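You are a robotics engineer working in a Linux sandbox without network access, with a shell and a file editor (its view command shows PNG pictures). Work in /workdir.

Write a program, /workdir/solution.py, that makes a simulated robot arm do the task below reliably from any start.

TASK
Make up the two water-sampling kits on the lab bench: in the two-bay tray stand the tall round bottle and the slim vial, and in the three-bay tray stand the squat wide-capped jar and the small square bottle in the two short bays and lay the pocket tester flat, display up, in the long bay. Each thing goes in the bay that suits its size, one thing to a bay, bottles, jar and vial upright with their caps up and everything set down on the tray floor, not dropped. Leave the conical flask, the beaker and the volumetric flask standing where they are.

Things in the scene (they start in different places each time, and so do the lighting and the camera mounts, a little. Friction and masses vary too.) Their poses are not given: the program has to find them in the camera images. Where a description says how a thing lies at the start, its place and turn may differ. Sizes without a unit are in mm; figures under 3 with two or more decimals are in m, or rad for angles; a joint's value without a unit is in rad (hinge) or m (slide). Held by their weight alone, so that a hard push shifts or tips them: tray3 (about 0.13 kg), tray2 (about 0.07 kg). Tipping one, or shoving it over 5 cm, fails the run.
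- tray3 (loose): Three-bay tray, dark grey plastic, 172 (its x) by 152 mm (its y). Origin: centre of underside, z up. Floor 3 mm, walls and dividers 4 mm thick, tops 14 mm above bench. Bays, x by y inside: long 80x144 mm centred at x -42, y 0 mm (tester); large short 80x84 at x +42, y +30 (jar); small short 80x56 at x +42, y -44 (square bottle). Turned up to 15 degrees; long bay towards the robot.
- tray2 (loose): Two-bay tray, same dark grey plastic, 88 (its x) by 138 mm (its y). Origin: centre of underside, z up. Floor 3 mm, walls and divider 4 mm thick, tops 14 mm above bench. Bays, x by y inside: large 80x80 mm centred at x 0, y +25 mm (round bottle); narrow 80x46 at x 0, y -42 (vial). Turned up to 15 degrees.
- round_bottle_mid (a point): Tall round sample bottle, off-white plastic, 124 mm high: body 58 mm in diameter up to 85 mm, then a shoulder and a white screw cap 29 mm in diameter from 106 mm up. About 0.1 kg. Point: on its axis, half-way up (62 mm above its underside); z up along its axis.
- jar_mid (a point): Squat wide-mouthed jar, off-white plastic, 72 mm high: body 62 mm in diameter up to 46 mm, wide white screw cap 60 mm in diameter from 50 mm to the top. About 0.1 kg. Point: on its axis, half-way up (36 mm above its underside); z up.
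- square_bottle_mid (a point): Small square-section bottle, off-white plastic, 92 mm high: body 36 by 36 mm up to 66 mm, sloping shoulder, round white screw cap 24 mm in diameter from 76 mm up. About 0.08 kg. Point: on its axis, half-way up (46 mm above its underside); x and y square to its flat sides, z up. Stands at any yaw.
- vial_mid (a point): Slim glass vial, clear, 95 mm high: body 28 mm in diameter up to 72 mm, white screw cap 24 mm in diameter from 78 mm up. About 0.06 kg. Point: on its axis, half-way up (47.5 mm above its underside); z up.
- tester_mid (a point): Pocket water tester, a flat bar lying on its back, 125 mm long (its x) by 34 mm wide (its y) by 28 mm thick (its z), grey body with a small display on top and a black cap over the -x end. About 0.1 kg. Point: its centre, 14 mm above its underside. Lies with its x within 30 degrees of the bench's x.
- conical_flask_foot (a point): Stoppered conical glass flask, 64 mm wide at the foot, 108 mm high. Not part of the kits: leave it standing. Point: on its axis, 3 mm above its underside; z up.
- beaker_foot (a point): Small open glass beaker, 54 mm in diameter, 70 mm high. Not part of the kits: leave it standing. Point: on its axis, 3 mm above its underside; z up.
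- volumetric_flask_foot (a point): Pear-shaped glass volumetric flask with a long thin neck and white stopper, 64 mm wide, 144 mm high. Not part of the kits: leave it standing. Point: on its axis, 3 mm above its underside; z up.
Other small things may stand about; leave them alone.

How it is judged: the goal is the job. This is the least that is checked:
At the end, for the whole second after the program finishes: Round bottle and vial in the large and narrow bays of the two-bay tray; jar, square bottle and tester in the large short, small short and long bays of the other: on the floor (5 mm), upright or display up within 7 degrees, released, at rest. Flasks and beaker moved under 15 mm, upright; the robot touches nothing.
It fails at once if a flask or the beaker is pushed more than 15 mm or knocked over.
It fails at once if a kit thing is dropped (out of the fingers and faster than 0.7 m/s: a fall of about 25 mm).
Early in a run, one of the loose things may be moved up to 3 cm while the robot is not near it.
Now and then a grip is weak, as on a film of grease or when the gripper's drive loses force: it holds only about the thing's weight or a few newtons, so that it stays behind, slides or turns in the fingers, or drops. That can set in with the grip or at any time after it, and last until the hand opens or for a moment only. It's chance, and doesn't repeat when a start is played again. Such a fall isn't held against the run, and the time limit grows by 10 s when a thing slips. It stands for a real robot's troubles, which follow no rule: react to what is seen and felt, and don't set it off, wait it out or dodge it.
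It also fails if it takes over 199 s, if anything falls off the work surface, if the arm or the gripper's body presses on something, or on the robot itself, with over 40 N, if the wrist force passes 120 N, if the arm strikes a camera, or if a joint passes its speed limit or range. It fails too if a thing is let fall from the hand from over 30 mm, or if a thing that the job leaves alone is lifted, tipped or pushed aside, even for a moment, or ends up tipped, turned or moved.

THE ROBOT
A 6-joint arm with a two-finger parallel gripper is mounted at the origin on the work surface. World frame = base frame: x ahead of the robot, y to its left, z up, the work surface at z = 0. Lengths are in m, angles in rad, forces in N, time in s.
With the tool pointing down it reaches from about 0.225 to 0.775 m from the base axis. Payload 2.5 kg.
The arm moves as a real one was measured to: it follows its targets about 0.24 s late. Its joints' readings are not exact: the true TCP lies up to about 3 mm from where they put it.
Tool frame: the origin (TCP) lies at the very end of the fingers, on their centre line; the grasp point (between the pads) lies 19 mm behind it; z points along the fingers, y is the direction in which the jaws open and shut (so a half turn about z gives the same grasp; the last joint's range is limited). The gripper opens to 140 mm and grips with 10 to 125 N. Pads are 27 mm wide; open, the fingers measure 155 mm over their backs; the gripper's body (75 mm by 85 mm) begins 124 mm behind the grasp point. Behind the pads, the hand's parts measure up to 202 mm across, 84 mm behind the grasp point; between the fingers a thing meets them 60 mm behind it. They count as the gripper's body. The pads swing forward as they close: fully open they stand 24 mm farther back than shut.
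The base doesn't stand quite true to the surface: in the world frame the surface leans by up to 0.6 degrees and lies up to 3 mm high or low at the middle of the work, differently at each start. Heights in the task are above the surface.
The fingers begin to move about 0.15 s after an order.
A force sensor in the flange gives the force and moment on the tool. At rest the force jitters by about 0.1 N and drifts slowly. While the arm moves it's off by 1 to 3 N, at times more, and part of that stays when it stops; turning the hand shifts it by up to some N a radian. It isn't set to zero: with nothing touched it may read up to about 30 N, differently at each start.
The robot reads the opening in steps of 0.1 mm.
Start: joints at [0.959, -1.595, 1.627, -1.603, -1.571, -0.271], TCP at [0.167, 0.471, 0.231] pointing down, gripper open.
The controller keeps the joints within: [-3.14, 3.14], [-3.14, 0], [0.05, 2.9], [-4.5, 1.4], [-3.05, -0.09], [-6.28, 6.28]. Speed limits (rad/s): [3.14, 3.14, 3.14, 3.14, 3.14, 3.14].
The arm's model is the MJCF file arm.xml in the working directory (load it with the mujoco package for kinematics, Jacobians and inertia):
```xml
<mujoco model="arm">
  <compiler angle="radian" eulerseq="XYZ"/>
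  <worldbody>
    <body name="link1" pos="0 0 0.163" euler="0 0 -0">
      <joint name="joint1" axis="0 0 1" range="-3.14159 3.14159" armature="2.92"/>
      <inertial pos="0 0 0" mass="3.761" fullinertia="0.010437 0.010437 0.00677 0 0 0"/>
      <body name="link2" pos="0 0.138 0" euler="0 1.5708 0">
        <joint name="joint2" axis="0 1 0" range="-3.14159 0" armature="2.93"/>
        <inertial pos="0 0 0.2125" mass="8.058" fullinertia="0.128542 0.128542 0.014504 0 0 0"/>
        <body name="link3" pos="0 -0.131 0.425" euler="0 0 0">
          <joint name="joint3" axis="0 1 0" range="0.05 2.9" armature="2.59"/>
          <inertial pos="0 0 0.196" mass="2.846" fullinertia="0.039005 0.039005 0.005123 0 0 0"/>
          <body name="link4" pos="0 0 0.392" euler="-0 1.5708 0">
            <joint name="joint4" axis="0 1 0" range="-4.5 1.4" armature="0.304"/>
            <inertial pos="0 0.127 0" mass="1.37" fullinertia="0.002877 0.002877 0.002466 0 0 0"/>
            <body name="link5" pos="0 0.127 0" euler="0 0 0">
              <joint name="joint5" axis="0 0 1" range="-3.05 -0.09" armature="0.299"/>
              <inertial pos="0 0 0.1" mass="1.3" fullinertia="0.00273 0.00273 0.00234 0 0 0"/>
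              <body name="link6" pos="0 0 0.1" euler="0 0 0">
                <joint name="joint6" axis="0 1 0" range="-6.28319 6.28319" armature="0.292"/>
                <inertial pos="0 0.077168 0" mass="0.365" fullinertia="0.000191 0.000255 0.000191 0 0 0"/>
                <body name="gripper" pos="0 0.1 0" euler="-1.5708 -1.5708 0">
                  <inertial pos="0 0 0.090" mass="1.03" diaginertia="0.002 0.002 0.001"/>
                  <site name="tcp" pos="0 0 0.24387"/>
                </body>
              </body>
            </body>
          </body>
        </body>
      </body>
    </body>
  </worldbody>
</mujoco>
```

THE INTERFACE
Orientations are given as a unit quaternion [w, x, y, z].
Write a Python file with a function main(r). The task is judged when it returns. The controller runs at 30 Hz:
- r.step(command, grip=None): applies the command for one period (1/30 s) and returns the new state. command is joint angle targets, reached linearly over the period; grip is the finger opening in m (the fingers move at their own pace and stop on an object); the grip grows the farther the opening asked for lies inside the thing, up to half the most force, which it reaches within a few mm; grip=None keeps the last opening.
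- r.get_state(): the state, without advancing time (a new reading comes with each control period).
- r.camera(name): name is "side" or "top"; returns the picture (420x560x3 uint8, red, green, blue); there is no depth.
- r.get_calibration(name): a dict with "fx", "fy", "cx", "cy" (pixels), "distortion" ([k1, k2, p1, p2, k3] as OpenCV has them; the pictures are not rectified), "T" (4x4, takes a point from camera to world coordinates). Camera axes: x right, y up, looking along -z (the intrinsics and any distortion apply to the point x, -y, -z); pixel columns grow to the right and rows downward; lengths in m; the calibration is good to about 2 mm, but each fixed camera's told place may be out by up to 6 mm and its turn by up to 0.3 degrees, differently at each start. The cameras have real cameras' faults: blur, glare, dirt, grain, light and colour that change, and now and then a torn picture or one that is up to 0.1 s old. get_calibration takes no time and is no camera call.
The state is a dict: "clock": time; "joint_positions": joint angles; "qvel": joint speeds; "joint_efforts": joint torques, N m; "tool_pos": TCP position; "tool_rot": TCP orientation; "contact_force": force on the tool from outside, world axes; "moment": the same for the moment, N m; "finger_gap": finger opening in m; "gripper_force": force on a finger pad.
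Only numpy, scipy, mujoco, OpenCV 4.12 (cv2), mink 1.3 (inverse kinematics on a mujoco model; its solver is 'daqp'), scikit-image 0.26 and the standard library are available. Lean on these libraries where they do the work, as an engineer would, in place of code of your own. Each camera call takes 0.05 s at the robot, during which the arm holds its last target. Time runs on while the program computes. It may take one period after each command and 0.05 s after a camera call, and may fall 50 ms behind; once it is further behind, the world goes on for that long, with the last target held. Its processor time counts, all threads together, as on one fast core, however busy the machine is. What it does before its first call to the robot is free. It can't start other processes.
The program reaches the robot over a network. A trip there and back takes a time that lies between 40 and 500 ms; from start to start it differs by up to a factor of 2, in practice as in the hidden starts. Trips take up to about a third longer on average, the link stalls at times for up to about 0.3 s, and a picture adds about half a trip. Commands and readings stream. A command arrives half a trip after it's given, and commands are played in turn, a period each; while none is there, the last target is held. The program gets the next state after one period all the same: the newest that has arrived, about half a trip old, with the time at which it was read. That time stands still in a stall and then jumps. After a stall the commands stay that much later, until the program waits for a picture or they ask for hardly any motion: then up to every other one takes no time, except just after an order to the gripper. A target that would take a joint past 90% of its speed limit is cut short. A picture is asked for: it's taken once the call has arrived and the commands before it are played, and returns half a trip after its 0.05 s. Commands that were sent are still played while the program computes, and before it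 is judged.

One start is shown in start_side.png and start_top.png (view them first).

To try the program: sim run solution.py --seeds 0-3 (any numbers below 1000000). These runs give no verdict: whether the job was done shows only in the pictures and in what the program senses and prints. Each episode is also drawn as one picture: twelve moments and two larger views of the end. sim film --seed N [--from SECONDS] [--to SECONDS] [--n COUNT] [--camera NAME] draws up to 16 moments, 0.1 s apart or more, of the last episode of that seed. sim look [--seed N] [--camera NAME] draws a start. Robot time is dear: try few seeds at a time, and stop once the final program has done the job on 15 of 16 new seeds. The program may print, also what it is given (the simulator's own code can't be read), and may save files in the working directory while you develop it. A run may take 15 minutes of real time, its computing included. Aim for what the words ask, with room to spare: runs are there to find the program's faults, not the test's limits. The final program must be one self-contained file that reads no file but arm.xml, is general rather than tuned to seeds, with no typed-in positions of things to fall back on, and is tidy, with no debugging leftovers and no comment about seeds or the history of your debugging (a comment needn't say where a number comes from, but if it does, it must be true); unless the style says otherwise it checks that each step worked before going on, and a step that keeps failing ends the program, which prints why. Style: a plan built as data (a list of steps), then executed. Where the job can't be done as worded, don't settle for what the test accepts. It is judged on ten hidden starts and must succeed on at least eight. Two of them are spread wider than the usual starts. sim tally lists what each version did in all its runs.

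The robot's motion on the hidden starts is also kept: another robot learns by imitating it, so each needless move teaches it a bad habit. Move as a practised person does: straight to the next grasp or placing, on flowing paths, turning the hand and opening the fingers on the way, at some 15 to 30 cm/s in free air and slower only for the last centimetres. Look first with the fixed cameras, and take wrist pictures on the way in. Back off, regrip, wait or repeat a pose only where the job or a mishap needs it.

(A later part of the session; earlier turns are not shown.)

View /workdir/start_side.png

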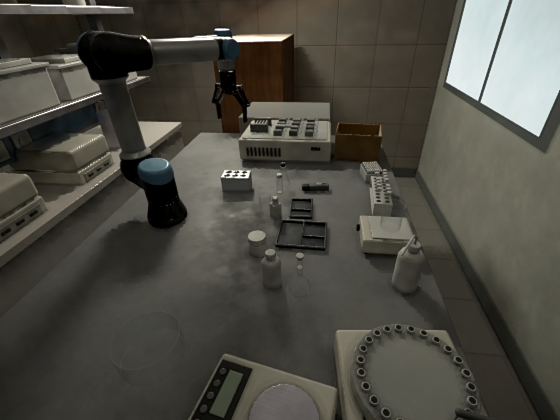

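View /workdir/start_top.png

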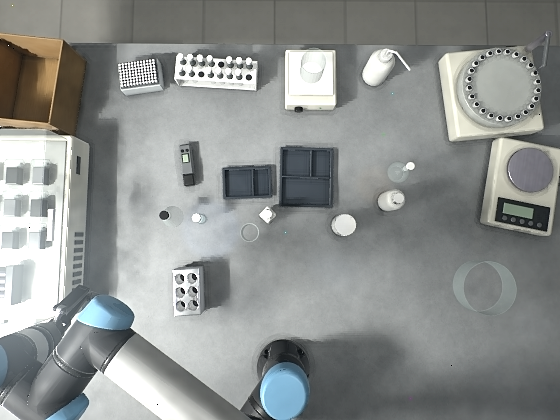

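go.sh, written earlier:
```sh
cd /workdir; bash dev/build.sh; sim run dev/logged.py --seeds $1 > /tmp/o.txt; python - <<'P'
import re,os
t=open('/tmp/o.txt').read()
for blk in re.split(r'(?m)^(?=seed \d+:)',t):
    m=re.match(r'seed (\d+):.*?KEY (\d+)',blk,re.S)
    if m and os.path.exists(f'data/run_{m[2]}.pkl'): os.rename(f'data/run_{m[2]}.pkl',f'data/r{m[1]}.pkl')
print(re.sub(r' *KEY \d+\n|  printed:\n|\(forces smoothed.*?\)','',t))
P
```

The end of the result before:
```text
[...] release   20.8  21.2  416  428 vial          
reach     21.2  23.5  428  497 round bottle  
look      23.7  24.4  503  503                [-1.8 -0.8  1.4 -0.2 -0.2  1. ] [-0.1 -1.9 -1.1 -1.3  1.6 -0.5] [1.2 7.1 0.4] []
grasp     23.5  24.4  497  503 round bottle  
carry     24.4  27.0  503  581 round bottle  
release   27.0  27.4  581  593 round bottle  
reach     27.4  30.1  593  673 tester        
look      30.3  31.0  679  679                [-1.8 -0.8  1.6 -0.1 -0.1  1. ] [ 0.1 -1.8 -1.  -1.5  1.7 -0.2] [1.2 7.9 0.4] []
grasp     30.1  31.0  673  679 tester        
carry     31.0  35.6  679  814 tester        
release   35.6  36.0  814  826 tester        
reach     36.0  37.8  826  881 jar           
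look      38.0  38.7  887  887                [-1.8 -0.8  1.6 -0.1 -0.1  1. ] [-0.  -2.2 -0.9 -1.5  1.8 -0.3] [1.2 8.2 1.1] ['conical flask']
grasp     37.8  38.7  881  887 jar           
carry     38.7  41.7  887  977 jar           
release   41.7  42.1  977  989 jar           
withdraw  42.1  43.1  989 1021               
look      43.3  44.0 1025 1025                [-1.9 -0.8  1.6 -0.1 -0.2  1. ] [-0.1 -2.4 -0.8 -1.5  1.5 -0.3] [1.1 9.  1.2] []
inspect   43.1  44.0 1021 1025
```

```bash
cd /workdir && time sim look --seed 5000 --camera top; ls -t pics | head -3
```

```text
picture: /workdir/pics/look_2.png
look_2.png
film_42_23.png
film_41_18.png

real	0m4.356s
user	0m0.030s
sys	0m0.012s
```

```bash
cd /workdir && for s in $(seq 5001 5030); do sim look --seed $s --camera top | awk '{print $2}'; done > /tmp/looks.txt; python - <<'P'
import cv2,numpy as np
F=open('/tmp/looks.txt').read().split(); ims=[cv2.imread(f) for f in F]; print(ims[0].shape)
H,W=ims[0].shape[:2]
ims=[cv2.resize(i[int(.2*H):int(.75*H),int(.1*W):int(.9*W)],(600,310)) for i in ims]
for k in range(2): cv2.imwrite(f'pics/L{k}.png',np.vstack([np.hstack(ims[k*15+3*r:k*15+3*r+3]) for r in range(5)]))
P
```

View /workdir/pics/L0.png

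View /workdir/pics/L1.png

```text
(420, 560, 3)
```

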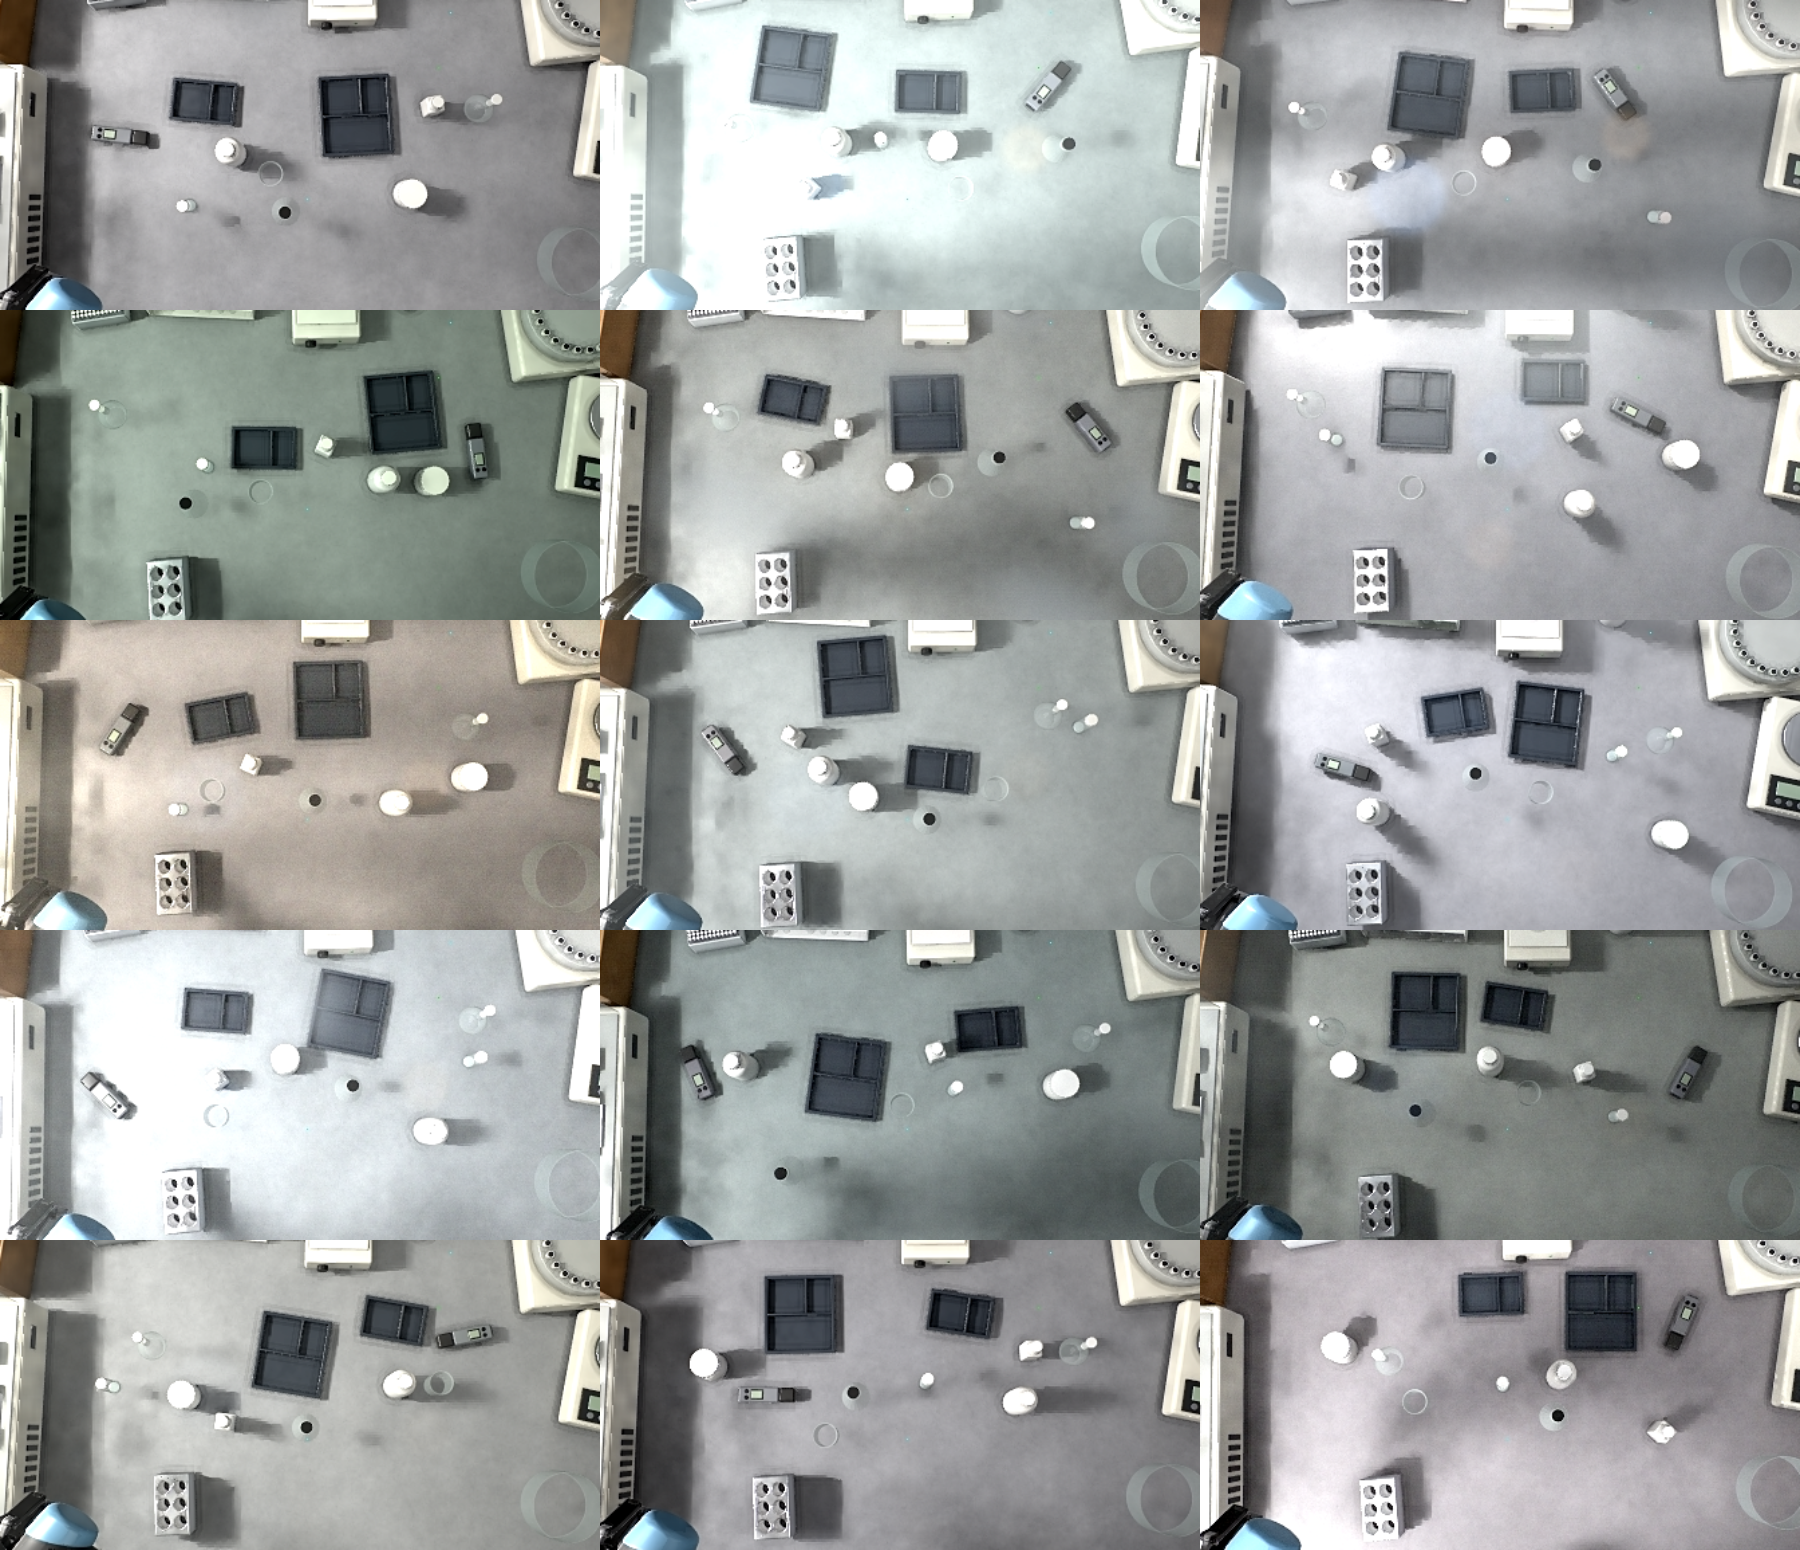

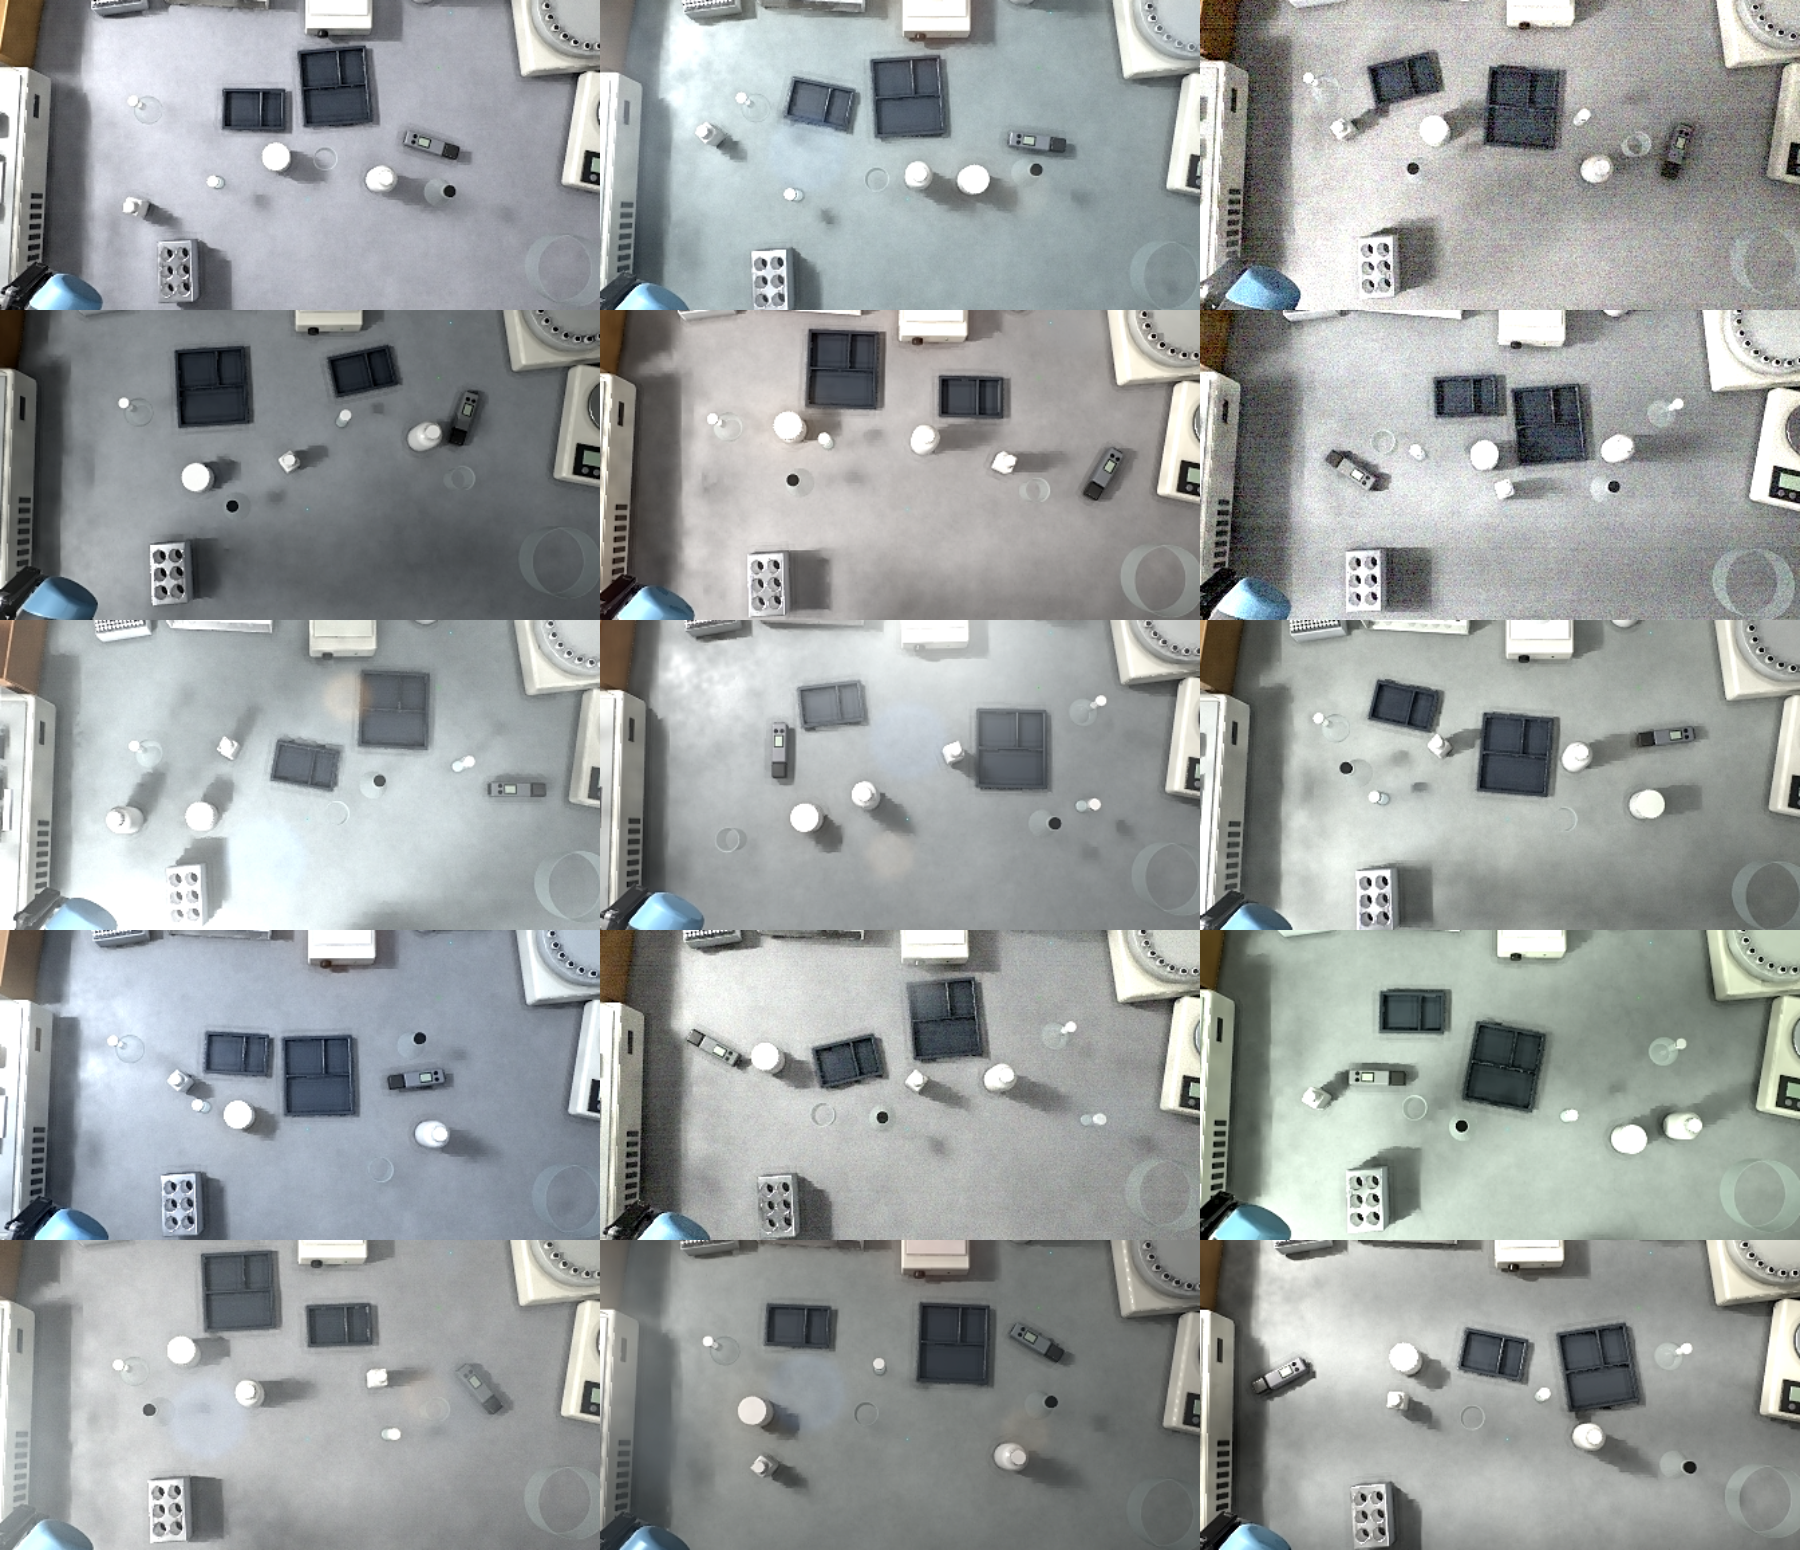

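```bash
cd /workdir && bash dev/go.sh 5002,5010,5014,5025 | grep -v "'beaker': 'gone'}$"
```

```text
seed 5002: ran (41.72 s, 3.66 s of it while the program computed)
  peaks : {'wrist_N': 32.0, 'joint_speed': 0.56}
       plan [('square bottle', 0), ('vial', 0), ('tester', 0), ('round bottle', 0), ('jar', 0)]
    the vial has moved
       look 7.6 {'vial': ('moved', [6.0, -14.0])}
       carry square bottle 8.2-12.7 grip 29..29 gap 35.1 rise -0.5
       plan [('vial', 0), ('tester', 0), ('round bottle', 0), ('jar', 0)]
       carry vial          16.0-18.6 grip 19..20 gap 26.7 rise -0.3
       carry tester        21.9-25.8 grip 24..25 gap 32.9 rise 1.6
       carry round bottle  28.7-31.6 grip 21..22 gap 56.8 rise 0.3
       carry jar           34.6-38.3 grip 18..18 gap 60.6 rise 1.0
    both kits are made up
seed 5010: ran (44.03 s, 3.8 s of it while the program computed)
  peaks : {'wrist_N': 26.68, 'joint_speed': 0.25}
       plan [('square bottle', 0), ('round bottle', 0), ('tester', 0), ('vial', 0), ('jar', 0)]
    the round bottle has moved
       look 5.9 {'round bottle': ('moved', [21.0, -8.0])}
       carry square bottle 8.1-12.9 grip 32..32 gap 35.2 rise -1.2
       plan [('round bottle', 0), ('tester', 0), ('vial', 0), ('jar', 0)]
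       carry round bottle  16.4-20.4 grip 18..19 gap 56.6 rise 0.1
       carry tester        23.7-27.7 grip 24..25 gap 32.9 rise -0.3
       carry vial          31.3-35.3 grip 19..20 gap 26.7 rise -0.2
       carry jar           38.1-40.7 grip 17..17 gap 60.6 rise 0.1
    both kits are made up
seed 5014: ran (41.08 s, 3.63 s of it while the program computed)
  peaks : {'wrist_N': 24.15, 'joint_speed': 0.25}
       plan [('vial', 0), ('round bottle', 0), ('square bottle', 0), ('tester', 0), ('jar', 0)]
    the square bottle has moved
       look 6.8 {'square bottle': ('moved', [1.0, 30.0])}
       carry vial          9.0-13.0 grip 19..20 gap 26.7 rise -0.3
       plan [('round bottle', 0), ('square bottle', 0), ('tester', 0), ('jar', 0)]
       carry round bottle  16.2-19.5 grip 24..24 gap 56.9 rise -0.6
       carry square bottle 22.5-26.2 grip 29..30 gap 35.1 rise -0.6
       carry tester        29.4-31.9 grip 24..25 gap 32.9 rise -0.2
       carry jar           35.0-37.7 grip 19..19 gap 60.7 rise -0.2
    both kits are made up
seed 5025: ran (42.96 s, 3.88 s of it while the program computed)
  peaks : {'wrist_N': 51.73, 'joint_speed': 0.33}
       plan [('square bottle', 0), ('tester', 1), ('round bottle', 0), ('vial', 0), ('jar', 0)]
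    the jar has moved
       look 6.2 {'jar': ('moved', [6.0, 26.0])}
       plan [('square bottle', 0), ('tester', 1), ('round bottle', 0), ('vial', 0), ('jar', 0)]
       carry square bottle 8.9-13.6 grip 27..29 gap 35.1 rise 1.8
       carry tester        17.1-19.9 grip 25..27 gap 32.9 rise -0.6
       carry round bottle  23.4-27.5 grip 24..25 gap 56.9 rise -0.5
       carry vial          30.5-33.4 grip 19..19 gap 26.7 rise 0.3
       carry jar           36.4-39.3 grip 20..21 gap 60.7 rise 0.4
    both kits are made up
seed 5002 drawn, picture: /workdir/pics/film_46_5002.png
seed 5010 drawn, picture: /workdir/pics/film_46_5010.png
seed 5014 drawn, picture: /workdir/pics/film_46_5014.png
seed 5025 drawn, picture: /workdir/pics/film_46_5025.png
4 run
```

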